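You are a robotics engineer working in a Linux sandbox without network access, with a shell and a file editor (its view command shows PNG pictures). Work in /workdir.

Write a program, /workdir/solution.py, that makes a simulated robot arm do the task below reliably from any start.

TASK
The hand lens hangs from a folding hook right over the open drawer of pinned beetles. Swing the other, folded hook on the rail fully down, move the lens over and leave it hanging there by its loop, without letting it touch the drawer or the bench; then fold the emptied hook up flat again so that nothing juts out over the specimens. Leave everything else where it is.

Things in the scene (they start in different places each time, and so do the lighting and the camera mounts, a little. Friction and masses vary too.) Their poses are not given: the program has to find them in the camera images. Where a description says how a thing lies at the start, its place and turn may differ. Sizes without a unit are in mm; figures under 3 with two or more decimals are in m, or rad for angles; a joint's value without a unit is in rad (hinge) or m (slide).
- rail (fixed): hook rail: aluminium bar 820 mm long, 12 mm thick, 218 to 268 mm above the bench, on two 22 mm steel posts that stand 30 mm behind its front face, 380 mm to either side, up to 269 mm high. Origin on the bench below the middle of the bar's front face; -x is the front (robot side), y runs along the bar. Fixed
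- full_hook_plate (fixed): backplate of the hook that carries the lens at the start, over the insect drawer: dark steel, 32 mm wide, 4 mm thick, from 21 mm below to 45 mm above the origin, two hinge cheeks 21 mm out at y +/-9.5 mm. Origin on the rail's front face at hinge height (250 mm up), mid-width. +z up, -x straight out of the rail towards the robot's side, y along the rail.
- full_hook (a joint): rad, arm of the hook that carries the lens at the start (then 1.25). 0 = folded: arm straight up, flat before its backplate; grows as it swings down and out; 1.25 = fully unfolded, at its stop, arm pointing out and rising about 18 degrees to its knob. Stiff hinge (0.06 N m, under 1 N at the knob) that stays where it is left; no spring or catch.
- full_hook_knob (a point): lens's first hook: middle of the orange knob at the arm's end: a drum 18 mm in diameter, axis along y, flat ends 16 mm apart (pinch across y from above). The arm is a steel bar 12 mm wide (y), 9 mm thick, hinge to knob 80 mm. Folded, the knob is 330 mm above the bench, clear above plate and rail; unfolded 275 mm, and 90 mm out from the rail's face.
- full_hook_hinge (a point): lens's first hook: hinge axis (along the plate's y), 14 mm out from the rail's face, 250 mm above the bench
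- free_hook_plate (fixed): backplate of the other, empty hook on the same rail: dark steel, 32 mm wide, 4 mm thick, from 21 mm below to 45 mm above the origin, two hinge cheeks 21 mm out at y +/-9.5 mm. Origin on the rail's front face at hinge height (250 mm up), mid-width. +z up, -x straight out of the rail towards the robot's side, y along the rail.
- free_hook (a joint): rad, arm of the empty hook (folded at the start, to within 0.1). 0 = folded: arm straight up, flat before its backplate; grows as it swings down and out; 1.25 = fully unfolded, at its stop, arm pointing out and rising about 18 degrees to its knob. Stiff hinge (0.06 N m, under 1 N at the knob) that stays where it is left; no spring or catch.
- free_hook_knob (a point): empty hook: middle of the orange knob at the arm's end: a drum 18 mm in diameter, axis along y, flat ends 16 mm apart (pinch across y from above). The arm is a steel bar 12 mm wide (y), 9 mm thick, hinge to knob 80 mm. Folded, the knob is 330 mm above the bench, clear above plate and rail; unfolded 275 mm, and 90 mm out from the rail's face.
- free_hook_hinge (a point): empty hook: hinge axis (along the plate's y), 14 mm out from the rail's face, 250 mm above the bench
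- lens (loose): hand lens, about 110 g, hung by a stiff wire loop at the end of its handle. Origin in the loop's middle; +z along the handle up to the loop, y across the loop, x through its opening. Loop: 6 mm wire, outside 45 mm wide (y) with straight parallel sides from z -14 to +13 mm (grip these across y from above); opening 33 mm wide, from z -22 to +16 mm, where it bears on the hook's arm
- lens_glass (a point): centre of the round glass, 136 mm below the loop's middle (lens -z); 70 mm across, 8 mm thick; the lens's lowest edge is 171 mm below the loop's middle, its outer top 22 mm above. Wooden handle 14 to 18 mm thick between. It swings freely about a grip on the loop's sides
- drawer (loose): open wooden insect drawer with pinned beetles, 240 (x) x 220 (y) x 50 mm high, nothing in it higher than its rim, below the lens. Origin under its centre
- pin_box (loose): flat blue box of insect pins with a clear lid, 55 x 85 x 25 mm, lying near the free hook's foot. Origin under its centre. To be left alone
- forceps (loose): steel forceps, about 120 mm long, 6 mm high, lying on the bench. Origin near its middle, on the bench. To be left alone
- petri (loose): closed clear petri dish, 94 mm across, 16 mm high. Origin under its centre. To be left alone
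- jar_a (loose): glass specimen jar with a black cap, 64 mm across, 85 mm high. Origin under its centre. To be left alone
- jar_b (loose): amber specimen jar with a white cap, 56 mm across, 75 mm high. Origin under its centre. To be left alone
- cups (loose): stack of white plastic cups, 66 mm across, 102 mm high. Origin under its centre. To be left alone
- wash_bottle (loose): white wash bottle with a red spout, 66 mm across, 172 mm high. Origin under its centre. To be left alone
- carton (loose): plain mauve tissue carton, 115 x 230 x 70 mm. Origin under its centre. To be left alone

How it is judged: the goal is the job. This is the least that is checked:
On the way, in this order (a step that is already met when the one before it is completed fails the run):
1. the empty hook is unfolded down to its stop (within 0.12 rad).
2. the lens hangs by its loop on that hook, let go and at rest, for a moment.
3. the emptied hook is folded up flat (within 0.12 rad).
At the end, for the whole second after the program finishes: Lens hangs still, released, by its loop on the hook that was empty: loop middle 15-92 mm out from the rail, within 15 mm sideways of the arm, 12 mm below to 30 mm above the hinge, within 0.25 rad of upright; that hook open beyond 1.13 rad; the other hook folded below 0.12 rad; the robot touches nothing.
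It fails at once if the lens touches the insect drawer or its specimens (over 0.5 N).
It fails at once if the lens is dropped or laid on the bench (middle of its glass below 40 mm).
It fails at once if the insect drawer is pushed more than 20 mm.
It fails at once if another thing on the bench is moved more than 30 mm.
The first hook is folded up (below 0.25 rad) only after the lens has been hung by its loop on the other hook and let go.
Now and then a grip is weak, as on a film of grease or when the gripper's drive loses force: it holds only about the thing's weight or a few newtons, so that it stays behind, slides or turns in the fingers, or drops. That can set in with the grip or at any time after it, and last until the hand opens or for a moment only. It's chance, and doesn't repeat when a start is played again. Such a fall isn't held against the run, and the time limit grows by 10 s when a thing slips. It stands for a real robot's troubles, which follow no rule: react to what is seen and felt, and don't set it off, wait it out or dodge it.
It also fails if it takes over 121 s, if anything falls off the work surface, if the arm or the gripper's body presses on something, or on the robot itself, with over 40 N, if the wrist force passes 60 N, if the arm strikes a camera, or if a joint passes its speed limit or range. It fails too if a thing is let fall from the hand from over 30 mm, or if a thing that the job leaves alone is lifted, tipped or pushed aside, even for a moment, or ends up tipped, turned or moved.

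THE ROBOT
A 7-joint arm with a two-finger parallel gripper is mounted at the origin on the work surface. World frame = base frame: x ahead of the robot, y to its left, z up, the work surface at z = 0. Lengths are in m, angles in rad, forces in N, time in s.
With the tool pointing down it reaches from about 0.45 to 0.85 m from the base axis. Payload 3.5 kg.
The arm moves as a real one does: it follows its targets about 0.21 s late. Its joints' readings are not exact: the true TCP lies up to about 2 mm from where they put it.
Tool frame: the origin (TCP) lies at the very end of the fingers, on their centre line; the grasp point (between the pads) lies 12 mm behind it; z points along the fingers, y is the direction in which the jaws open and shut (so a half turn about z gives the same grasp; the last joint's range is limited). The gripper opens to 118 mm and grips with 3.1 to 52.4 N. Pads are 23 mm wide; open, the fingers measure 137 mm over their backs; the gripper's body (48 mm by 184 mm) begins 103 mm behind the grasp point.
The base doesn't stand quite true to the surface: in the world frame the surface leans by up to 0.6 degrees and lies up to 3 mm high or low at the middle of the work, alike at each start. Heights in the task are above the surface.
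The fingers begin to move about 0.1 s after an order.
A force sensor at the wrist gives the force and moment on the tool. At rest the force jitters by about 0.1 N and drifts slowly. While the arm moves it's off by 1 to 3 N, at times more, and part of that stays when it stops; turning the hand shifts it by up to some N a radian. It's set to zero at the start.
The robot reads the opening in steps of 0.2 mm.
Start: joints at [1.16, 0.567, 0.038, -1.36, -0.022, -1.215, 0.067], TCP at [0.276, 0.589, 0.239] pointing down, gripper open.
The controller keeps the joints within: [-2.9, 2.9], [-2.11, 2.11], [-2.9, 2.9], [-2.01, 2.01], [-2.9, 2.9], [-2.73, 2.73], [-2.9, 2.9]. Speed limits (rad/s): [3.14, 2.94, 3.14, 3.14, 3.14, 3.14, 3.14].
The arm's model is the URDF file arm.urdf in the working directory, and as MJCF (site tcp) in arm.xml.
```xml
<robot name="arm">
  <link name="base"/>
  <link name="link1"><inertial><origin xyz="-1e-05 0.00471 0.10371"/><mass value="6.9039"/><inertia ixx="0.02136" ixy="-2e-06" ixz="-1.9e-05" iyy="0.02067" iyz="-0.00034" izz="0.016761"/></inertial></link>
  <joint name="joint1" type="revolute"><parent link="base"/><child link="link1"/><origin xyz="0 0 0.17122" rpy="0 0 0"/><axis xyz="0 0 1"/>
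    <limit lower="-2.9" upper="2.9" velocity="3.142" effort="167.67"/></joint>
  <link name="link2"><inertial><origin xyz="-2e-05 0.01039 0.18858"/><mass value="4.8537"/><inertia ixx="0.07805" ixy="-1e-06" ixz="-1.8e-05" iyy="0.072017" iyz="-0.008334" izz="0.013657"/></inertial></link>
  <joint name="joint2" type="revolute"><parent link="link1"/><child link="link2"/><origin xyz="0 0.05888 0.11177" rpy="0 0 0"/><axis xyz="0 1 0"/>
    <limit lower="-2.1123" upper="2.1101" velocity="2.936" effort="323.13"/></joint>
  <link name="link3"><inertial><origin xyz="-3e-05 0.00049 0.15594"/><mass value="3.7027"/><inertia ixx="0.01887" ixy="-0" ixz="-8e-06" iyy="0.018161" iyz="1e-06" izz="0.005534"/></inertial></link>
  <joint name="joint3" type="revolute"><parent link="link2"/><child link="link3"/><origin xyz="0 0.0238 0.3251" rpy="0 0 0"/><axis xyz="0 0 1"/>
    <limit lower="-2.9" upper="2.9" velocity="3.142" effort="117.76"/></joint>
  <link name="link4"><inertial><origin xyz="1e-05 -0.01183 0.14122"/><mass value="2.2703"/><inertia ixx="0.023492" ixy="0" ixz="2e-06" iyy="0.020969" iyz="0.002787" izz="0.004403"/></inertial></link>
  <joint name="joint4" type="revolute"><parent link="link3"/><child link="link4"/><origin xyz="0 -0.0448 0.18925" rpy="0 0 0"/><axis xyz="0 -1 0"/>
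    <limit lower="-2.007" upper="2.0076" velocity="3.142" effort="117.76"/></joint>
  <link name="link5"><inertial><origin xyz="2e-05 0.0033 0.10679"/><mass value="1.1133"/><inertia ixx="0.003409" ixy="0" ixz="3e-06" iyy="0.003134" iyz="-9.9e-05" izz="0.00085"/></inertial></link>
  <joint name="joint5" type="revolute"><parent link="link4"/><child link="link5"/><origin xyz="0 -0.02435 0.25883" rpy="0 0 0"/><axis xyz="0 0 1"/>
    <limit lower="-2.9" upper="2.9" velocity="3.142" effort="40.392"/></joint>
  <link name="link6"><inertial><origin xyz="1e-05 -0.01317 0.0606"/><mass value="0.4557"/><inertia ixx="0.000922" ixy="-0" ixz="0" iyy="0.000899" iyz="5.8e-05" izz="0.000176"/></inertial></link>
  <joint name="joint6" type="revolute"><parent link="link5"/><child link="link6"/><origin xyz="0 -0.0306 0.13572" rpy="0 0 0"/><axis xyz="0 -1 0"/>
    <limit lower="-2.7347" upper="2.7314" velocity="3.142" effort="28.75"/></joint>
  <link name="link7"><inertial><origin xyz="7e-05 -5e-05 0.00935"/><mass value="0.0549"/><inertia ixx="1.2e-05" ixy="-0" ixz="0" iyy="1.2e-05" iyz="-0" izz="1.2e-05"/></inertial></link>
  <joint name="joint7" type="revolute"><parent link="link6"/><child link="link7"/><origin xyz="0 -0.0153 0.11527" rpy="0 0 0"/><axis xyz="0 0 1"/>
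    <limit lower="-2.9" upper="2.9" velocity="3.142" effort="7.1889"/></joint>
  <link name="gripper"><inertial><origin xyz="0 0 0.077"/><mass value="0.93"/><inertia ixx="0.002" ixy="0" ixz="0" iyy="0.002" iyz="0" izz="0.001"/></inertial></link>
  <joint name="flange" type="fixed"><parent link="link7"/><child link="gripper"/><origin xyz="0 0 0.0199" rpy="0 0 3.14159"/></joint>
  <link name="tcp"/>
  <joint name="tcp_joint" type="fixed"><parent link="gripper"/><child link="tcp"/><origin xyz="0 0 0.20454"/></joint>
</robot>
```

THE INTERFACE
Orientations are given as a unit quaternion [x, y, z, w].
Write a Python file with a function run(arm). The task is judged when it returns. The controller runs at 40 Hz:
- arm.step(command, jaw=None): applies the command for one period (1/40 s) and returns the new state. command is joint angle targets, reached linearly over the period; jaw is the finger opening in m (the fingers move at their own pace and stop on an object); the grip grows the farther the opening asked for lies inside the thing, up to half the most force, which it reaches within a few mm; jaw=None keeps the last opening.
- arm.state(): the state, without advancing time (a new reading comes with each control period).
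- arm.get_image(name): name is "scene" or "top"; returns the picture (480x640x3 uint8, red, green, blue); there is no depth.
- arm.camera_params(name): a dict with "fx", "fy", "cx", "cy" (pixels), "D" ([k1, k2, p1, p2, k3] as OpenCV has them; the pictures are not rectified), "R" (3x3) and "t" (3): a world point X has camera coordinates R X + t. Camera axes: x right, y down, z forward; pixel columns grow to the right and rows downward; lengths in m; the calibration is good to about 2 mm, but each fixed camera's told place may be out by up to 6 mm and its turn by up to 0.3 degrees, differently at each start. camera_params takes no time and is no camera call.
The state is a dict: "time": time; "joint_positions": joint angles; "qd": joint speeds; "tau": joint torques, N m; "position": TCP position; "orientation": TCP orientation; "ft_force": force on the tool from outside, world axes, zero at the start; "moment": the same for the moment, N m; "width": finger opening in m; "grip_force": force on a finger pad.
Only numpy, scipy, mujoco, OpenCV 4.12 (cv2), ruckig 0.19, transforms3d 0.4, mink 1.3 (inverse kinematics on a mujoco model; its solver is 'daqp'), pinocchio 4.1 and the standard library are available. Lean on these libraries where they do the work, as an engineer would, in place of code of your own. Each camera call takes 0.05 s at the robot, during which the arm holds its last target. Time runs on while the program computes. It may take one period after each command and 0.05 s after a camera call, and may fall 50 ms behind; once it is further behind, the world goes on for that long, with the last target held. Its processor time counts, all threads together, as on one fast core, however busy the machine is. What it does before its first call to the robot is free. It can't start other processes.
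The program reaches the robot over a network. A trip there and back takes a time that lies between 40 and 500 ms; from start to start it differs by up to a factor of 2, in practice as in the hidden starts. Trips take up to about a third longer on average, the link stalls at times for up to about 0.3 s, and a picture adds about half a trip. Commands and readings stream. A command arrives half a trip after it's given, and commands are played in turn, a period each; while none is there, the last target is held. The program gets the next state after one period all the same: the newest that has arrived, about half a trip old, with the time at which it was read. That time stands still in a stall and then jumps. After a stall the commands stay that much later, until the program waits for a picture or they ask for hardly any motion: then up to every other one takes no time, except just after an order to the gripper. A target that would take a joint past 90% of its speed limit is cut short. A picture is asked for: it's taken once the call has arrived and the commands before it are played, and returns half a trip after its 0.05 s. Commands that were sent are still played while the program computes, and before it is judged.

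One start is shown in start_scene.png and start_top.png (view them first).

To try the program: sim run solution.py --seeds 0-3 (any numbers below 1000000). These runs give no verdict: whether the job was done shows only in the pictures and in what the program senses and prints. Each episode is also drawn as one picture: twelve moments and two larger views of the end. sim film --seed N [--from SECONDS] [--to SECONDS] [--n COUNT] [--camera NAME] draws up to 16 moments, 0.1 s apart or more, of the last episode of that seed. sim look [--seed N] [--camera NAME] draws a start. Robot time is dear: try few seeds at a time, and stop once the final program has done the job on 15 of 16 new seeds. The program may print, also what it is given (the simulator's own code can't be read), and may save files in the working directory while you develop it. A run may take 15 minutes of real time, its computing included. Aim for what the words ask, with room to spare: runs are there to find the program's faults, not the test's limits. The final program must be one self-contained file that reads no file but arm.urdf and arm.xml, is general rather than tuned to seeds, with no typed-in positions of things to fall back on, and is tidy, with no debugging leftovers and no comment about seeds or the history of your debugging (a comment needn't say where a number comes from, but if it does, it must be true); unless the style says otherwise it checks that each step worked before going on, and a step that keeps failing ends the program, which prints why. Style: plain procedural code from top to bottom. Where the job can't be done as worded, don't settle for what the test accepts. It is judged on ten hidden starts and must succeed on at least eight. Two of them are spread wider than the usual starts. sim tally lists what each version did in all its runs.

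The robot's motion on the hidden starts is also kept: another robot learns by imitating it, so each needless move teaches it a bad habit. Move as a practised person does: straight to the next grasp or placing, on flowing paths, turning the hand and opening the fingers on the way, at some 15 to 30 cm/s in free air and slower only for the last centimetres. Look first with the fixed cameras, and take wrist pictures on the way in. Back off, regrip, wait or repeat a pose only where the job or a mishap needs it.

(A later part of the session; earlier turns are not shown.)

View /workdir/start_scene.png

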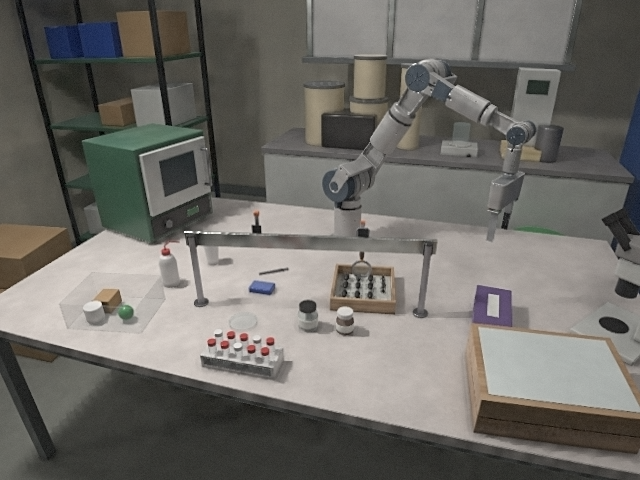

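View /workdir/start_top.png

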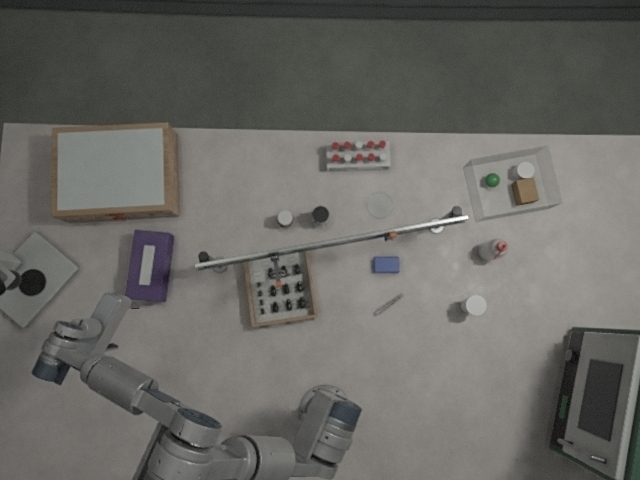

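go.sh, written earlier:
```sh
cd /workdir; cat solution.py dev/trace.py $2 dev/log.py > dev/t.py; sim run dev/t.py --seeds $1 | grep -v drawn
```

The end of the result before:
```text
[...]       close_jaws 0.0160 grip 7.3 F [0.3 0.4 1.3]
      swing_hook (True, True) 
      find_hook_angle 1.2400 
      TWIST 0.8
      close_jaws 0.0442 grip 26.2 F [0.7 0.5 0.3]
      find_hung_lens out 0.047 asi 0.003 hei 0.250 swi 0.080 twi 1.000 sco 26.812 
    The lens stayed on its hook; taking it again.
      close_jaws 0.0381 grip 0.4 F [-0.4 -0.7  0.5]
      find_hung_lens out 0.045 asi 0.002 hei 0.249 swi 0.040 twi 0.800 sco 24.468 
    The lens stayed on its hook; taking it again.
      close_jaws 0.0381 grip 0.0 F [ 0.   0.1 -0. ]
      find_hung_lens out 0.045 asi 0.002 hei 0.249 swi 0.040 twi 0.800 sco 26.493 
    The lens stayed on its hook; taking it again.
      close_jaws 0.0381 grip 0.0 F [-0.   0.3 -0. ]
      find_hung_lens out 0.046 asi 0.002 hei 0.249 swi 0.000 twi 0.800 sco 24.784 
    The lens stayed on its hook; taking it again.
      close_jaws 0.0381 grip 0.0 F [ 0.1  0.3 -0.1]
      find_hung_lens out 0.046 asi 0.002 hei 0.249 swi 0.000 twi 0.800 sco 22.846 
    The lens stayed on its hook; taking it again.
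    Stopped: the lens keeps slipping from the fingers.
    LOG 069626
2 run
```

```bash
cd /workdir && wc -l solution.py && cat solution.py
```

```bash
cd /workdir && cat dev/go.sh dev/fault3.py dev/trace.py; sim tally | tail -40
```

```text
643 solution.py
"""Unfold the empty hook, move the hand lens over to it, and fold the emptied hook.

Places near a hook are given in that hook's frame: origin on the bench below the
backplate's middle, -x out of the rail, y along it, z up.
"""
import itertools
from types import SimpleNamespace

import cv2
import mink
import mujoco
import numpy as np
from scipy.ndimage import gaussian_filter1d, map_coordinates
from scipy.optimize import least_squares
from scipy.spatial.transform import Rotation

PERIOD = 1 / 40
TRIES = 5
TURN_RATE = 0.8
UP = np.array([0.0, 0.0, 1.0])

HINGE_OUT, HINGE_UP, HOOK_LENGTH, HOOK_OPEN = 0.014, 0.250, 0.080, 1.25
ARM_HALF_THICK, KNOB_WIDTH = 0.0045, 0.016
LOOP_WIDTH, LOOP_BEARING, GLASS_BELOW_LOOP = 0.045, 0.016, 0.136
RAIL_BOX = ([0.0, -1.0, 0.216], [0.012, 1.0, 0.271])
PLATE_BOX = ([-0.004, -0.018, 0.229], [0.0, 0.018, 0.297])
PLATE_MARK = np.array([0.0, 0.0, 0.282])
KNOB_SPOT_RISE = 0.003   # seen from behind, the arm covers the knob's lower part

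KNOB_DEPTH, LOOP_DEPTH = 0.013, 0.015   # fingertips below the middle of what they hold
KNOB_JAW_OPEN, KNOB_JAW_SHUT = 0.046, 0.01575   # a light pinch lets the knob turn between the pads
LOOP_JAW_OPEN, LOOP_JAW_SHUT = 0.080, 0.038
KNOB_ROLL = 0.008    # travel of the knob across the pads for each radian of swing
HANG_OUT = 0.055     # where on the arm the lens is hung
CLEAR_OUT = 0.128    # how far from the rail lens and fingers pass a knob sideways
READY_OUT = 0.114    # where the loop stands before it is threaded
OVERTRAVEL = 0.010   # how far the fingers go on past a hook's stop
CROSSING_HEIGHT, HOVER_HEIGHT = 0.320, 0.370
ANY_TWIST = np.linspace(-1, 1, 11)   # how a loop that has slipped may stand on the arm, about the vertical
TWISTED = 0.25       # beyond this twist the hand is turned with the loop
LENS_SEEN = 7.0      # least outline score that counts as a lens


# ---------------------------------------------------------------- geometry

def turn(yaw):
    c, s = np.cos(yaw), np.sin(yaw)
    return np.array([[c, -s, 0.0], [s, c, 0.0], [0.0, 0.0, 1.0]])


def to_world(hook, local):
    return hook.origin + np.asarray(local) @ turn(hook.yaw).T


def to_hook(hook, world):
    return (np.asarray(world) - hook.origin) @ turn(hook.yaw)


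def knob_at(angle):
    return np.array([-HINGE_OUT - HOOK_LENGTH * np.sin(angle), 0.0, HINGE_UP + HOOK_LENGTH * np.cos(angle)])


def hanging_at(out):
    """The loop's middle when it rests on an unfolded arm, `out` from the rail."""
    arm_top = HINGE_UP + (out - HINGE_OUT) / np.tan(HOOK_OPEN) + ARM_HALF_THICK / np.sin(HOOK_OPEN)
    return np.array([-out, 0.0, arm_top - LOOP_BEARING])


def threading_at(out):
    """The loop's middle when its opening is level with the unfolded knob."""
    return np.array([-out, 0.0, knob_at(HOOK_OPEN)[2] + 0.002])


def dashes(corners, step):
    """A polyline cut into short pieces, as an array [piece, end, xyz]."""
    pieces = []
    for a, b in itertools.pairwise(np.asarray(corners, float)):
        points = np.linspace(a, b, max(2, round(np.linalg.norm(b - a) / step) + 1))
        pieces.append(np.stack([points[:-1], points[1:]], 1))
    return np.concatenate(pieces)


def hidden(eye, points, boxes):
    """Which points lie behind one of the boxes, seen from `eye`."""
    behind = np.zeros(points.shape[:-1], bool)
    for low, high in boxes:
        a, b = (low - points) / (eye - points), (high - points) / (eye - points)
        behind |= np.maximum(a, b).min(-1) > np.maximum(np.minimum(a, b).max(-1), 0) + 0.001
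    return behind


# ---------------------------------------------------------------- cameras

def eye_of(cam):
    return -cam["R"].T @ cam["t"]


def project(cam, points):
    p = np.asarray(points) @ cam["R"].T + cam["t"]
    xy = p[..., :2] / p[..., 2:]
    r2 = (xy ** 2).sum(-1, keepdims=True)
    k1, k2, _, _, k3 = cam["D"]
    return xy * (1 + r2 * (k1 + r2 * (k2 + r2 * k3))) * [cam["fx"], cam["fy"]] + [cam["cx"], cam["cy"]]


def at_height(cam, pixel, z):
    """Where a pixel's ray meets the level plane at height z."""
    matrix = np.array([[cam["fx"], 0, cam["cx"]], [0, cam["fy"], cam["cy"]], [0, 0, 1]])
    xy = cv2.undistortPoints(np.array([[pixel]], float), matrix, np.asarray(cam["D"])).ravel()
    eye, ray = eye_of(cam), cam["R"].T @ np.append(xy, 1.0)
    return eye + ray * (z - eye[2]) / ray[2]


def remounted(cam, error):
    spin = Rotation.from_rotvec(error[3:]).as_matrix()
    return dict(cam, R=spin @ cam["R"], t=spin @ (cam["t"] + error[:3]))


def log_grey(image):
    return np.log(cv2.GaussianBlur(cv2.cvtColor(image, cv2.COLOR_RGB2GRAY).astype(np.float32), (0, 0), 0.6) + 15)


def sample(image, pixels):
    return map_coordinates(image, [pixels[..., 1], pixels[..., 0]], order=1, mode="nearest")


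def across(grey, pieces, offsets):
    """Brightness at the given pixel offsets to the side of projected line pieces."""
    along = pieces[..., 1, :] - pieces[..., 0, :]
    normal = along[..., ::-1] * [1, -1] / np.linalg.norm(along, axis=-1, keepdims=True)
    return [sample(grey, pieces.mean(-2) + offset * normal) for offset in offsets]


# ---------------------------------------------------------------- finding things

def orange_spots(image):
    """Small orange spots, as (pixel, strength)."""
    smooth = cv2.GaussianBlur(image.astype(np.float32), (0, 0), 1.0)
    smooth *= 120 / np.median(smooth[200:360:4, 160:480:4].reshape(-1, 3), axis=0)
    red, yellow = smooth[..., 0] - smooth[..., 1], smooth[..., 1] - smooth[..., 2]
    strength = cv2.morphologyEx(red - 0.5 * yellow, cv2.MORPH_TOPHAT, np.ones((11, 11), np.uint8))
    peaks = (strength == cv2.dilate(strength, np.ones((7, 7), np.uint8))) & (strength > 6)
    peaks &= (red > 5) & (yellow > 0.1 * red)
    spots = []
    for y, x in zip(*np.nonzero(peaks[4:-4, 4:-4])):
        top = float(strength[y + 4, x + 4])
        m = cv2.moments(np.maximum(strength[y:y + 9, x:x + 9] - 0.45 * top, 0))
        spots.append((np.array([x + m["m10"] / m["m00"], y + m["m01"] / m["m00"]]), top))
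    return spots


def knob_pixel(cams, name, hook, angle):
    """Where a knob's orange spot shows."""
    return project(cams[name], to_world(hook, knob_at(angle) + (KNOB_SPOT_RISE * UP if name == "scene" else 0)))


def find_knobs(cams, images):
    """The folded and the unfolded knob: spots on which both cameras agree at those two heights."""
    spots = {name: orange_spots(images[name]) for name in cams}
    candidates = []
    for angle in (0.0, HOOK_OPEN):
        scene, top = ([(at_height(cams[name], pixel, knob_at(angle)[2]), pixel, strength)
                       for pixel, strength in spots[name]] for name in ("scene", "top"))
        candidates.append([SimpleNamespace(place=b[0], miss=a[0] - b[0], pixels={"scene": a[1], "top": b[1]},
                                           merit=np.log(a[2] * b[2]))
                           for a, b in itertools.product(scene, top)
                           if np.linalg.norm(a[0] - b[0]) < 0.05 and 0.3 < np.hypot(*b[0][:2]) < 0.9])
    pairs = [(a, b) for a, b in itertools.product(*candidates) if 0.12 < np.linalg.norm(a.place - b.place) < 0.78]
    if not pairs:
        raise RuntimeError("the two hooks' knobs are not to be seen")
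    return max(pairs, key=lambda p: p[0].merit + p[1].merit - (np.linalg.norm(p[0].miss - p[1].miss) / 0.012) ** 2)


def find_rail_yaw(cam, image, folded, unfolded):
    """The direction, near the one that the knobs suggest, along which the rail's edges add up sharpest."""
    side = np.sign(unfolded[1] - folded[1])
    along = side * (unfolded - folded)[:2]
    span = np.linalg.norm(along)
    guess = np.arctan2(-along[0], along[1]) - side * np.arcsin((knob_at(0.05) - knob_at(HOOK_OPEN))[0] / span)
    x, y = np.meshgrid(np.arange(-0.01, 0.05, 0.0015), side * np.linspace(-0.06, span + 0.06, 80))
    strip = np.stack([x, y, np.full_like(x, 0.268 - folded[2])], -1)
    yaws, grey = guess + np.arange(-0.05, 0.05, 0.002), log_grey(image)
    sharpness = [np.sum(np.diff(sample(grey, project(cam, folded + strip @ turn(yaw).T)).mean(0)) ** 2) for yaw in yaws]
    return yaws[np.argmax(gaussian_filter1d(sharpness, 1.0))]


def edge_shift(cam, image, edges, limit, contrast):
    """The shift, up to `limit` pixels, that lays a model's edges on the picture's.
    `contrast` rates the step in brightness across each piece."""
    pieces, grey, shift = project(cam, edges), log_grey(image), np.zeros(2)
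    for steps in (np.arange(-limit, limit + 0.1), np.arange(-1, 1.1, 0.25)):
        shifts = shift + list(itertools.product(steps, steps))
        left, right = across(grey, pieces + shifts[:, None, None], (-0.7, 0.7))
        shift = shifts[np.sqrt(contrast(left - right) + 0.01).mean(1).argmax()]
    return shift


def find_hand(cam, image, state):
    """A world point of the robot's own hand and the pixel at which it really shows."""
    inner, outer = state["width"] / 2, state["width"] / 2 + 0.007
    boxes = [([-0.024, -0.092, -0.197], [0.024, 0.092, -0.115]),
             ([-0.0115, inner, -0.115], [0.0115, outer, 0]), ([-0.0115, -outer, -0.115], [0.0115, -inner, 0])]
    edges = []
    for s in (-1, 1):
        for z in (-0.197, -0.115):
            edges += [dashes([[s * 0.024, -0.08, z], [s * 0.024, 0.08, z]], 0.008),
                      dashes([[-0.015, s * 0.092, z], [0.015, s * 0.092, z]], 0.005)]
        for y in (s * inner, s * outer):
            edges.append(dashes([[-0.0115, y, -0.05], [-0.0115, y, 0], [0.0115, y, 0], [0.0115, y, -0.05]], 0.005))
    edges, axes = np.concatenate(edges), Rotation.from_quat(state["orientation"]).as_matrix()
    edges = edges[~hidden((eye_of(cam) - state["position"]) @ axes, edges.mean(1), boxes)] @ axes.T + state["position"]
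    middle = edges.mean((0, 1))
    return middle, project(cam, middle) + edge_shift(cam, image, edges, 8, np.abs)


def find_plate(cam, image, knob, angle, yaw):
    """The pixel of a hook's PLATE_MARK: from behind, the plate shows as a dark patch above the rail, below the knob."""
    offset = knob_at(angle) + KNOB_SPOT_RISE * UP
    hook = SimpleNamespace(origin=at_height(cam, knob, offset[2]) - turn(yaw) @ offset, yaw=yaw)
    corners = [[0, -0.0165, 0.268], [0, 0.0165, 0.268], [-0.002, 0.0165, 0.296], [-0.002, -0.0165, 0.296], [0, -0.0165, 0.268]]
    edges = to_world(hook, dashes(corners, 0.003))
    return project(cam, to_world(hook, PLATE_MARK)) + edge_shift(cam, image, edges, 4, lambda step: np.maximum(step, 0))


def find_hooks(cams, images, state):
    """Fit both hooks and the cameras' mounting errors to the knobs, the plates and the hand: (free, full, trued cameras)."""
    folded, unfolded = find_knobs(cams, images)
    yaw = find_rail_yaw(cams["top"], images["top"], folded.place, unfolded.place)
    hand = {name: find_hand(cams[name], images[name], state) for name in cams}
    plates = [find_plate(cams["scene"], images["scene"], knob.pixels["scene"], angle, yaw)
              for knob, angle in ((folded, 0.05), (unfolded, HOOK_OPEN))]

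    def unpack(p):
        origin, spacing, lean, angle = p[:3].copy(), p[3], p[4], p[5]
        full = SimpleNamespace(origin=origin, yaw=yaw, angle=HOOK_OPEN)
        free = SimpleNamespace(origin=to_world(full, [0, spacing, spacing * lean]), yaw=yaw, angle=angle)
        return free, full, {"scene": remounted(cams["scene"], p[6:12]), "top": remounted(cams["top"], p[12:])}

    def misfit(p):
        """Each unknown's and each pixel's departure, in units of how far it may be out."""
        free, full, trued = unpack(p)
        terms = [[p[2] / 0.003, p[4] / 0.005, (p[5] - 0.05) / 0.05], p[6:] / 0.003]
        terms += [(project(trued["scene"], to_world(hook, PLATE_MARK)) - pixel) / 0.3 for hook, pixel in zip((free, full), plates)]
        for name, blur in (("scene", 0.7), ("top", 0.4)):
            terms += [(knob_pixel(trued, name, free, free.angle) - folded.pixels[name]) / blur,
                      (knob_pixel(trued, name, full, full.angle) - unfolded.pixels[name]) / blur,
                      (project(trued[name], hand[name][0]) - hand[name][1]) / 0.6]
        return np.concatenate(terms)

    start = np.zeros(18)
    start[:3] = unfolded.place - turn(yaw) @ knob_at(HOOK_OPEN)
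    start[3] = ((folded.place - unfolded.place) @ turn(yaw))[1]
    return unpack(least_squares(misfit, start, method="lm", xtol=1e-5).x)


def find_hook_angle(cams, images, hook, low=-0.1, high=HOOK_OPEN + 0.1):
    """The hook's angle between low and high as its knob shows it, or None if the knob is not seen there."""
    angles = np.arange(low, high, 0.01)
    misses = []
    for name, image in images.items():
        spots = np.array([pixel for pixel, _ in orange_spots(image)]).reshape(-1, 1, 2)
        arc = np.array([knob_pixel(cams, name, hook, angle) for angle in angles])
        misses.append(np.linalg.norm(arc - spots, axis=-1).min(0, initial=4.0))
    best = np.argmin(np.square(misses).sum(0))
    return float(np.clip(angles[best], 0, HOOK_OPEN)) if np.min(misses, 0)[best] < 2.5 else None


def edge_merit(inside, outside):
    return np.clip(np.abs(inside - outside) / 0.25, 0, 1) - 0.4


def wire_merit(left, middle, right):
    dark, glint = np.minimum(left, right) - middle, middle - np.maximum(left, right)
    return np.clip(np.maximum(dark, 0.5 * glint) / 0.2, 0, 1) - 0.15


def handle_merit(left, middle, right):
    return 2 * np.clip((np.minimum(left, right) - middle) / 0.4, 0, 1) - 1


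def lens_outline():
    """Centre lines of the lens's parts in its own frame: (pieces, pixels to look outward of them, how to rate what is seen)."""
    half = [[0, 0.0195, -0.014], [0, 0.0195, 0.013], [0, 0.013, 0.019]]
    loop = dashes([[0, -y, z] for _, y, z in half] + half[::-1], 0.004)
    rim = dashes([[0, 0.032 * np.sin(a), 0.032 * np.cos(a) - GLASS_BELOW_LOOP] for a in np.linspace(0, 2 * np.pi, 41)], 0.01)
    handle = dashes([[0, 0, -0.030], [0, 0, -0.098]], 0.003)
    return [(loop, (0.2, 1.8), edge_merit), (loop, (-2, 0, 2), wire_merit),
            (handle, (-4, 0, 4), handle_merit), (rim, (0.4, 2.0), edge_merit)]


def best_lens_pose(cam, image, hook, places, swings=(0.0,), twist=0.0):
    """Of these places for the loop's middle and swings about the rail's direction, those at which the picture
    best shows a lens with this twist about the vertical, and a score that is negative where there is no lens."""
    places, swings = np.repeat(places, len(swings), 0), np.tile(swings, len(places))
    attitudes = Rotation.from_rotvec(np.outer(swings, [0, 1, 0])).as_matrix() @ turn(twist)
    grey, eye, scores = log_grey(image), to_hook(hook, eye_of(cam)), 0
    outward = np.sign((eye - places[0]) @ turn(twist)[:, 0])
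    for part, offsets, merit in lens_outline():
        pieces = places[:, None, None] + np.tensordot(attitudes, part, (2, 2)).transpose(0, 2, 3, 1)
        seen = ~hidden(eye, pieces.mean(2), [RAIL_BOX, PLATE_BOX])
        scores += (merit(*across(grey, project(cam, to_world(hook, pieces)), outward * np.array(offsets))) * seen).sum(1)
< truncated lines 303-332 >
...lens on this hook would be."""
    x, y = project(cam, to_world(hook, hanging_at(HANG_OUT) - GLASS_BELOW_LOOP * UP)).astype(int)
    change = cv2.GaussianBlur((log_grey(after) - log_grey(before))[y - 20:y + 20, x - 20:x + 20], (0, 0), 0.7)
    return np.percentile(np.abs(change - np.median(change)), 99) > 0.09


# ---------------------------------------------------------------- moving

def connect(arm):
    """The robot: its link, its inverse kinematics, its last target and its last reading."""
    model = mujoco.MjModel.from_xml_path("arm.xml")
    # Pitch about the jaws' axis is free to give where the elbow reaches its limit.
    tool = mink.FrameTask("tcp", "site", position_cost=1.0, orientation_cost=[0.3, 0.02, 0.3])
    elbow = mink.PostureTask(model, cost=[0, 0, 0.05, 0, 0, 0, 0])
    limits = [mink.ConfigurationLimit(model, min_distance_from_limits=0.03)]
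    state = arm.state()
    elbow.set_target(state["joint_positions"])
    config = mink.Configuration(model, state["joint_positions"])
    pose = config.get_transform_frame_to_world("tcp", "site")
    x_axis = pose.rotation().as_matrix()[:, 0]
    return SimpleNamespace(arm=arm, config=config, tool=tool, elbow=elbow, limits=limits, state=state,
                           place=pose.translation().copy(), yaw=np.arctan2(x_axis[1], x_axis[0]),
                           forces=[state["ft_force"]], cams={name: arm.camera_params(name) for name in ("scene", "top")})


def command(bot, place, yaw, jaw=None):
    """One control period towards a fingertip place, the hand pointing down."""
    down = mink.SO3.from_matrix(turn(yaw) @ np.diag([1.0, -1.0, -1.0]))
    bot.tool.set_target(mink.SE3.from_rotation_and_translation(down, place))
    for _ in range(2):
        rate = mink.solve_ik(bot.config, [bot.tool, bot.elbow], PERIOD, "daqp", damping=1e-6, limits=bot.limits)
        bot.config.integrate_inplace(rate, PERIOD)
    bot.place, bot.yaw = np.array(place), yaw
    bot.state = bot.arm.step(bot.config.q, jaw)
    bot.forces.append(bot.state["ft_force"])


def felt(bot, readings=3):
    return np.mean(bot.forces[-readings:], axis=0)


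def hold(bot, seconds, jaw=None, until=lambda: False):
    """Stay put for at most this long; True as soon as `until` is met."""
    for _ in range(round(seconds / PERIOD)):
        command(bot, bot.place, bot.yaw, jaw)
        if until():
            return True
    return False


def glide(bot, hook, legs, jaw=None, jaw_at=0.42, twist=0.0, blend=0.11, until=lambda: False):
    """Flow through (place in the hook's frame, speed) legs, corners rounded over about `blend` seconds.
    On the way the hand turns to stand `twist` from square to the rail, and the jaws are set at the share `jaw_at` of it.
    Breaks off and gives True as soon as `until` is met."""
    points = np.array([bot.place] + [to_world(hook, place) for place, _ in legs])
    times = np.cumsum([0, *(np.linalg.norm(np.diff(points, axis=0), axis=1) / [speed for _, speed in legs])])
    yaw_change = hook.yaw + twist - bot.yaw
    times[-1] = max(times[-1], abs(yaw_change) / TURN_RATE)
    ticks = np.arange(-2 * blend, times[-1] + 2 * blend + PERIOD, PERIOD)
    path = np.stack([np.interp(ticks, times, axis) for axis in points.T], 1)
    path = gaussian_filter1d(path, blend / PERIOD, axis=0, mode="nearest", truncate=2.0)
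    shares = np.linspace(0, 1, len(path))
    turned = np.minimum(1.3 * shares, 1)
    yaws = bot.yaw + yaw_change * turned ** 2 * (3 - 2 * turned)
    for place, yaw, share in zip(path, yaws, shares):
        command(bot, place, yaw, jaw if share > jaw_at else None)
        if until():
            return True
    return False


def reach(bot, hook, place, jaw, height):
    """Up to the crossing height, over, and down onto a place. Away from the rail the rise is a gentle slope."""
    here = to_hook(hook, bot.place)
    over = (place - here) * [1, 1, 0]
    if here[0] < -0.16:
        rise, speed = here + 0.35 * over, 0.28
    else:
        rise, speed = here + over * 0.01 / max(np.linalg.norm(over), 0.03), 0.17
    rise[2] = max(height, here[2])
    legs = [(rise, speed), ([place[0], place[1], height], 0.28)]
    if place[2] < height:
        legs += [(place + 0.015 * UP, 0.14), (place, 0.07)]
    glide(bot, hook, legs, jaw, blend=0.13)


def close_jaws(bot, jaw):
    """Close until the fingers stand still on something or at the opening asked for; gives the opening."""
    widths = {}

    def stopped():
        state = bot.state
        widths[state["time"]] = state["width"]
        recent = list(widths.values())[-4:]
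        return len(recent) == 4 and np.ptp(recent) < 0.0003 and (state["grip_force"] > 1 or state["width"] < jaw + 0.0005)

    hold(bot, 2.0, jaw, stopped)
    return bot.state["width"]


def look(bot, name="scene"):
    image = bot.arm.get_image(name)
    bot.state = bot.arm.state()
    return image


# ---------------------------------------------------------------- the steps

def pinch_at(angle):
    """Fingertip place on a knob. The knob rolls across the pads as the hook swings, so it starts off their middle."""
    return knob_at(angle) - [KNOB_ROLL * (angle - HOOK_OPEN / 2), 0, KNOB_DEPTH]


def reach_knob(bot, hook):
    reach(bot, hook, pinch_at(hook.angle), KNOB_JAW_OPEN, max(knob_at(hook.angle)[2] + 0.04, CROSSING_HEIGHT))


def reach_loop(bot, hook, out):
    reach(bot, hook, hanging_at(out) - LOOP_DEPTH * UP, LOOP_JAW_OPEN, CROSSING_HEIGHT)


def hover(bot, hook):
    """Go high over a hook, where the hand hides nothing of the other one."""
    reach(bot, hook, np.array([-HANG_OUT, 0, HOVER_HEIGHT]), LOOP_JAW_OPEN, HOVER_HEIGHT)


def swing_hook(bot, hook, other, goal):
    """Pinch the knob between the open fingers, swing it against the stop at `goal` and let go.
    Gives whether the knob stayed in the fingers and whether the stop was felt."""
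    rest = felt(bot, 6)

    def push():
        return (felt(bot) - rest) @ turn(hook.yaw)

    # The knob draws the hand onto its own line, which shows what sideways error the cameras have left.
    width = close_jaws(bot, KNOB_JAW_SHUT)
    aside = to_hook(hook, bot.state["position"])[1] + np.sign(push()[1]) * max(width - KNOB_WIDTH, 0) / 2
    held = stop_felt = False
    if abs(aside) < 0.012:
        shift = turn(hook.yaw) @ [0, aside, 0]
        hook.origin, other.origin = hook.origin + shift, other.origin + shift
        bot.cams = {name: dict(cam, t=cam["t"] - cam["R"] @ shift) for name, cam in bot.cams.items()}

        onward = (1 if goal > 0 else -1) * np.array([-np.cos(goal), 0, -np.sin(goal)])
        arc = [(pinch_at(angle), 0.09) for angle in np.linspace(hook.angle, goal, 14)[1:]]
        glide(bot, hook, arc + [(pinch_at(goal) + OVERTRAVEL * onward, 0.04)])
        hold(bot, 0.1)
        stop_felt = hold(bot, 0.5, until=lambda: push() @ onward < -3.0)
        held = bot.state["grip_force"] > 2.0
    hold(bot, 0.1, KNOB_JAW_OPEN)
    return held, stop_felt


def set_hook(bot, hook, other, goal, move_on):
    """With the fingers round the knob: swing the hook to its stop, move on, and make sure by eye that it is there."""
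    for _ in range(TRIES):
        held, stop_felt = swing_hook(bot, hook, other, goal)
        if held:
            move_on()
            angle = find_hook_angle(bot.cams, {"scene": look(bot)}, hook, goal - 0.35, goal + 0.35)
            if angle is not None and abs(angle - goal) < (0.095 if stop_felt else 0.055):
                return
        hover(bot, other)
        hook.angle = find_hook_angle(bot.cams, {name: look(bot, name) for name in bot.cams}, hook)
        if hook.angle is None:
            raise RuntimeError("the hook's knob is not to be seen after the swing")
        if abs(hook.angle - goal) < 0.055:
            return
        print(f"The hook stands at {hook.angle:.2f} rad; taking its knob again.")
        reach_knob(bot, hook)
    raise RuntimeError(f"the hook does not go to {goal} rad")


def lens_lost(bot):
    return bot.state["width"] < LOOP_JAW_SHUT + 0.002


def hand_lean(bot, hook):
    """How far the hand is turned from upright about the rail's direction."""
    fingers = Rotation.from_quat(bot.state["orientation"]).as_matrix()[:, 2] @ turn(hook.yaw)
    return -np.arcsin(fingers[0])


def slide_in_hand(bot, hook, grip):
    """Look at the held lens: how far it has slid down in the fingers, or None if it is not seen there."""
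    hold(bot, 0.1)
    image = look(bot)
    lean = hand_lean(bot, hook)
    expected = to_hook(hook, bot.state["position"]) + grip.depth * np.array([np.sin(lean), 0, np.cos(lean)])
    return find_slide(bot.cams["scene"], image, hook, expected, lean - grip.lean)


def lift_lens(bot, hook, out):
    """Grip the loop between the open fingers and lift it off the arm, square to the rail. Gives the grip
    (the fingertips' depth below the loop's middle, and the hand's lean), or None if it is no good."""
    width = close_jaws(bot, LOOP_JAW_SHUT)
    if lens_lost(bot) or width > LOOP_WIDTH + 0.003 or bot.state["grip_force"] < 10:
        return None
    start = to_hook(hook, bot.place)
    grip = SimpleNamespace(depth=hanging_at(out)[2] - to_hook(hook, bot.state["position"])[2], lean=hand_lean(bot, hook))
    glide(bot, hook, [(start + 0.014 * UP, 0.06)], blend=0.08)
    if slide_in_hand(bot, hook, grip) == 0 and not lens_lost(bot) and bot.state["grip_force"] > 10:
        return grip
    glide(bot, hook, [(start, 0.05)], blend=0.08)
    return None


def carry_lens(bot, source, target, grip):
    """Draw the lifted lens off over the knob and bring its loop in front of the other knob; False if it is lost."""
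    off = [(threading_at(0.080), 0.07), (threading_at(0.105), 0.10), (threading_at(CLEAR_OUT), 0.15)]
    legs = [(to_hook(target, to_world(source, place)), speed) for place, speed in off]
    legs += [(threading_at(CLEAR_OUT), 0.22), (threading_at(READY_OUT), 0.08)]
    if glide(bot, target, [(place - grip.depth * UP, speed) for place, speed in legs], blend=0.13, until=lambda: lens_lost(bot)):
        return False
    slide = slide_in_hand(bot, target, grip)
    if slide and not lens_lost(bot):
        print(f"The lens has slid {slide * 1000:.0f} mm in the fingers; holding it higher.")
        grip.depth -= slide
        glide(bot, target, [(threading_at(READY_OUT) - grip.depth * UP, 0.08)], blend=0.06)
    return not lens_lost(bot)


def hang_lens(bot, hook, grip):
    """Thread the loop over the knob, lower it until it bears on the arm and let go; True if it was set down gently and upright."""
    rest = felt(bot, 8)

    def let_go():
        return lens_lost(bot) or bot.state["grip_force"] < 0.3

    def borne():
        past_knob = to_hook(hook, bot.state["position"])[0] > -0.075
        return lens_lost(bot) or (past_knob and (let_go() or (felt(bot) - rest)[2] > 3.0))

    # Just above the arm the grip is eased, so that the loop slides in the fingers rather than being pressed down hard.
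    eased = min(bot.state["width"] + 0.00025, LOOP_WIDTH - 0.0005)
    seat = hanging_at(HANG_OUT) - grip.depth * UP
    legs = [(threading_at(0.080) - grip.depth * UP, 0.07), (seat + 0.010 * UP, 0.07),
            (seat + 0.003 * UP, 0.03), (seat - 0.003 * UP, 0.012)]
    down = glide(bot, hook, legs, eased, jaw_at=0.6, blend=0.09, until=borne) or hold(bot, 0.6, until=borne)
    for deeper in (0.006, 0.009):
        down = down or glide(bot, hook, [(seat - deeper * UP, 0.012)], blend=0.05, until=borne) or hold(bot, 0.5, until=borne)
    if not down and not find_hung_lens(bot.cams["scene"], look(bot), hook, ANY_TWIST):
        raise RuntimeError("the loop is neither felt nor seen on the other hook")
    gentle = down and not let_go() and abs(hand_lean(bot, hook) - grip.lean) < 0.04
    hold(bot, 0.15, LOOP_JAW_OPEN)
    return gentle


def lens_at_rest(bot, hook, gentle=False):
    """How the lens hangs at rest on this hook, or None if it is not there.
    Unless it was set down gently and is seen upright, it is watched until it has settled."""
    cam, image = bot.cams["scene"], look(bot)
    lens = find_hung_lens(cam, image, hook) if gentle else None
    if lens and abs(lens.swing) < 0.1:
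        return lens
    still, deadline = 0, bot.state["time"] + 20
    while still < 2:
        if bot.state["time"] > deadline:
            raise RuntimeError("the lens does not come to rest")
        before, image = image, look(bot)
        still = 0 if glass_moved(cam, before, image, hook) else still + 1
    return find_hung_lens(cam, image, hook, ANY_TWIST)


def face_loop(bot, hook, lens):
    """Bring the open fingers round the loop, turned with it as far as the arm and the rail leave room for them."""
    place, here = hanging_at(lens.out) - LOOP_DEPTH * UP, to_hook(hook, bot.place)
    room = np.arcsin(np.clip((lens.out - 0.020) / (LOOP_JAW_OPEN / 2 + 0.010), 0, 0.64))
    twist = np.clip(lens.twist, -room, room) if abs(lens.twist) > TWISTED else 0.0
    if abs(here[1]) > 0.005:
        reach_loop(bot, hook, lens.out)
    if np.linalg.norm(to_hook(hook, bot.place) - place) > 0.002 or abs(hook.yaw + twist - bot.yaw) > 0.05:
        glide(bot, hook, [(place, 0.1)], twist=twist)


def move_lens(bot, full, free, lens):
    """Hang the lens on the other hook, and end with the fingers round the emptied hook's knob."""
    for _ in range(TRIES):
        face_loop(bot, full, lens)
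        grip = lift_lens(bot, full, lens.out)
        if grip and carry_lens(bot, full, free, grip):
            gentle = hang_lens(bot, free, grip)
            reach_knob(bot, full)
            if not lens_at_rest(bot, free, gentle):
                raise RuntimeError("the lens does not hang on the other hook")
            return
        lost_at = min(-to_hook(full, bot.state["position"])[0], 0.075)
        hold(bot, 0.4, LOOP_JAW_OPEN)
        lens = lens_at_rest(bot, full)
        if not lens:
            raise RuntimeError("the lens has fallen from the fingers")
        if abs(lens.twist) > TWISTED:   # seen nearly edge on, its place on the arm is better judged from where it was lost
            lens.out = 0.25 * lens.out + 0.75 * lost_at
        print("The lens stayed on its hook; taking it again.")
    raise RuntimeError("the lens keeps slipping from the fingers")


def run(arm):
    bot = connect(arm)
    try:
        images = {name: look(bot, name) for name in bot.cams}
        free, full, bot.cams = find_hooks(bot.cams, images, bot.state)
        lens = find_hung_lens(bot.cams["scene"], images["scene"], full)
        if not lens:
            raise RuntimeError("the lens is not to be seen on the unfolded hook")

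        reach_knob(bot, free)
        set_hook(bot, free, full, HOOK_OPEN, move_on=lambda: reach_loop(bot, full, lens.out))
        move_lens(bot, full, free, lens)
        set_hook(bot, full, free, 0.0, move_on=lambda: glide(bot, full, [(pinch_at(0.0) + 0.045 * UP, 0.15)]))
        print("Done: the lens hangs on the other hook and the emptied hook is folded.")
    except RuntimeError as why:
        print(f"Stopped: {why}.")
```

```text
cd /workdir; cat solution.py dev/trace.py $2 dev/log.py > dev/t.py; sim run dev/t.py --seeds $1 | grep -v drawn

_lift=lift_lens;_n=[0]
def lift_lens(bot,hook,out):
    _n[0]+=1
    if _n[0]>1: return _lift(bot,hook,out)
    tw=.8*(1 if int(abs(bot.cams['top']['R'][0,0])*1e5)%2 else -1)*SIGN;print('  TWIST',tw)
    close_jaws(bot,LOOP_JAW_SHUT);p=to_hook(hook,bot.place)
    glide(bot,hook,[(p+.008*UP,.05)]);glide(bot,hook,[(p+.003*UP,.05)],twist=tw);hold(bot,.4);hold(bot,.5,.06)
    glide(bot,hook,[(p,.05)],jaw=.08,jaw_at=.2)
    return None
SIGN=-1

np.set_printoptions(precision=4, suppress=True, linewidth=200)
def _fmt(r):
    if isinstance(r,(tuple,list)): return '('+', '.join(map(_fmt,r))+')'
    if isinstance(r,SimpleNamespace) and hasattr(r,'origin'): return f'{r.origin} yaw {r.yaw:.3f} a {r.angle:.3f}'
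    if isinstance(r,SimpleNamespace): return ' '.join('%s %.3f'%(k[:3],v) for k,v in vars(r).items())
    if isinstance(r,dict): return ''
    if isinstance(r,(float,np.floating)): return '%.4f'%r
    return str(r)
_last=[None]
def _wrap(n):
    f=globals()[n]
    def g(*a,**k):
        r=f(*a,**k)
        if n=='best_lens_pose': _last[:]=[r,_last[0]]; return r
        x='%.1f %.1f'%(_last[1].score,_last[0].score) if n=='find_slide' else ''
        if n=='close_jaws': x='grip %.1f F %s'%(a[0].state['grip_force'],a[0].state['ft_force'].round(1))
        if n=='hang_lens': x='grip %.1f '%a[0].state['grip_force']+str(to_hook(a[1],a[0].state['position'])-hanging_at(HANG_OUT)+a[2].depth*UP)
        print(' ',n,_fmt(r),x); return r
    globals()[n]=g
for _n in 'best_lens_pose find_hooks find_hung_lens find_slide find_hook_angle swing_hook close_jaws hang_lens'.split(): _wrap(_n)
versions 1-1: 6 runs
version 2, dev/t.py: 2 runs, on seeds 0,3; peak wrist force 35 N, highest fall 0 mm, largest shift of a thing to be left alone 0 mm
version 3, dev/t.py: 3 runs, on seeds 1,4-5; peak wrist force 35 N, highest fall 0 mm, largest shift of a thing to be left alone 0 mm
version 4, dev/t.py: 4 runs, on seeds 2,4,6-7; peak wrist force 27 N, highest fall 0 mm, largest shift of a thing to be left alone 0 mm
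version 5, dev/t.py: 2 runs, on seeds 8-9; peak wrist force 34 N, highest fall 0 mm, largest shift of a thing to be left alone 0 mm
version 6, dev/t.py: 2 runs, on seeds 10-11; peak wrist force 26 N, highest fall 7 mm, largest shift of a thing to be left alone 0 mm
version 7, dev/grab.py: 30 runs, on seeds 100-129; peak wrist force 0 N, highest fall 0 mm, largest shift of a thing to be left alone 0 mm
version 8, dev/t.py: 4 runs, on seeds 11,102,109,113; peak wrist force 38 N, highest fall 0 mm, largest shift of a thing to be left alone 0 mm
version 9, dev/t.py: 2 runs, on seeds 109,112; peak wrist force 29 N, highest fall 0 mm, largest shift of a thing to be left alone 0 mm
version 10, dev/t.py: 16 runs, on seeds 200-215; peak wrist force 26 N, highest fall 6 mm, largest shift of a thing to be left alone 0 mm
version 11, dev/t.py: 4 runs, on seeds 9,207,209,213; peak wrist force 21 N, highest fall 0 mm, largest shift of a thing to be left alone 0 mm
version 12, dev/t.py: 2 runs, on seeds 2,209; peak wrist force 21 N, highest fall 0 mm, largest shift of a thing to be left alone 0 mm
version 13, dev/t.py: 2 runs, on seeds 207,213; peak wrist force 17 N, highest fall 0 mm, largest shift of a thing to be left alone 0 mm
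The program as it stands hasn't run.
```

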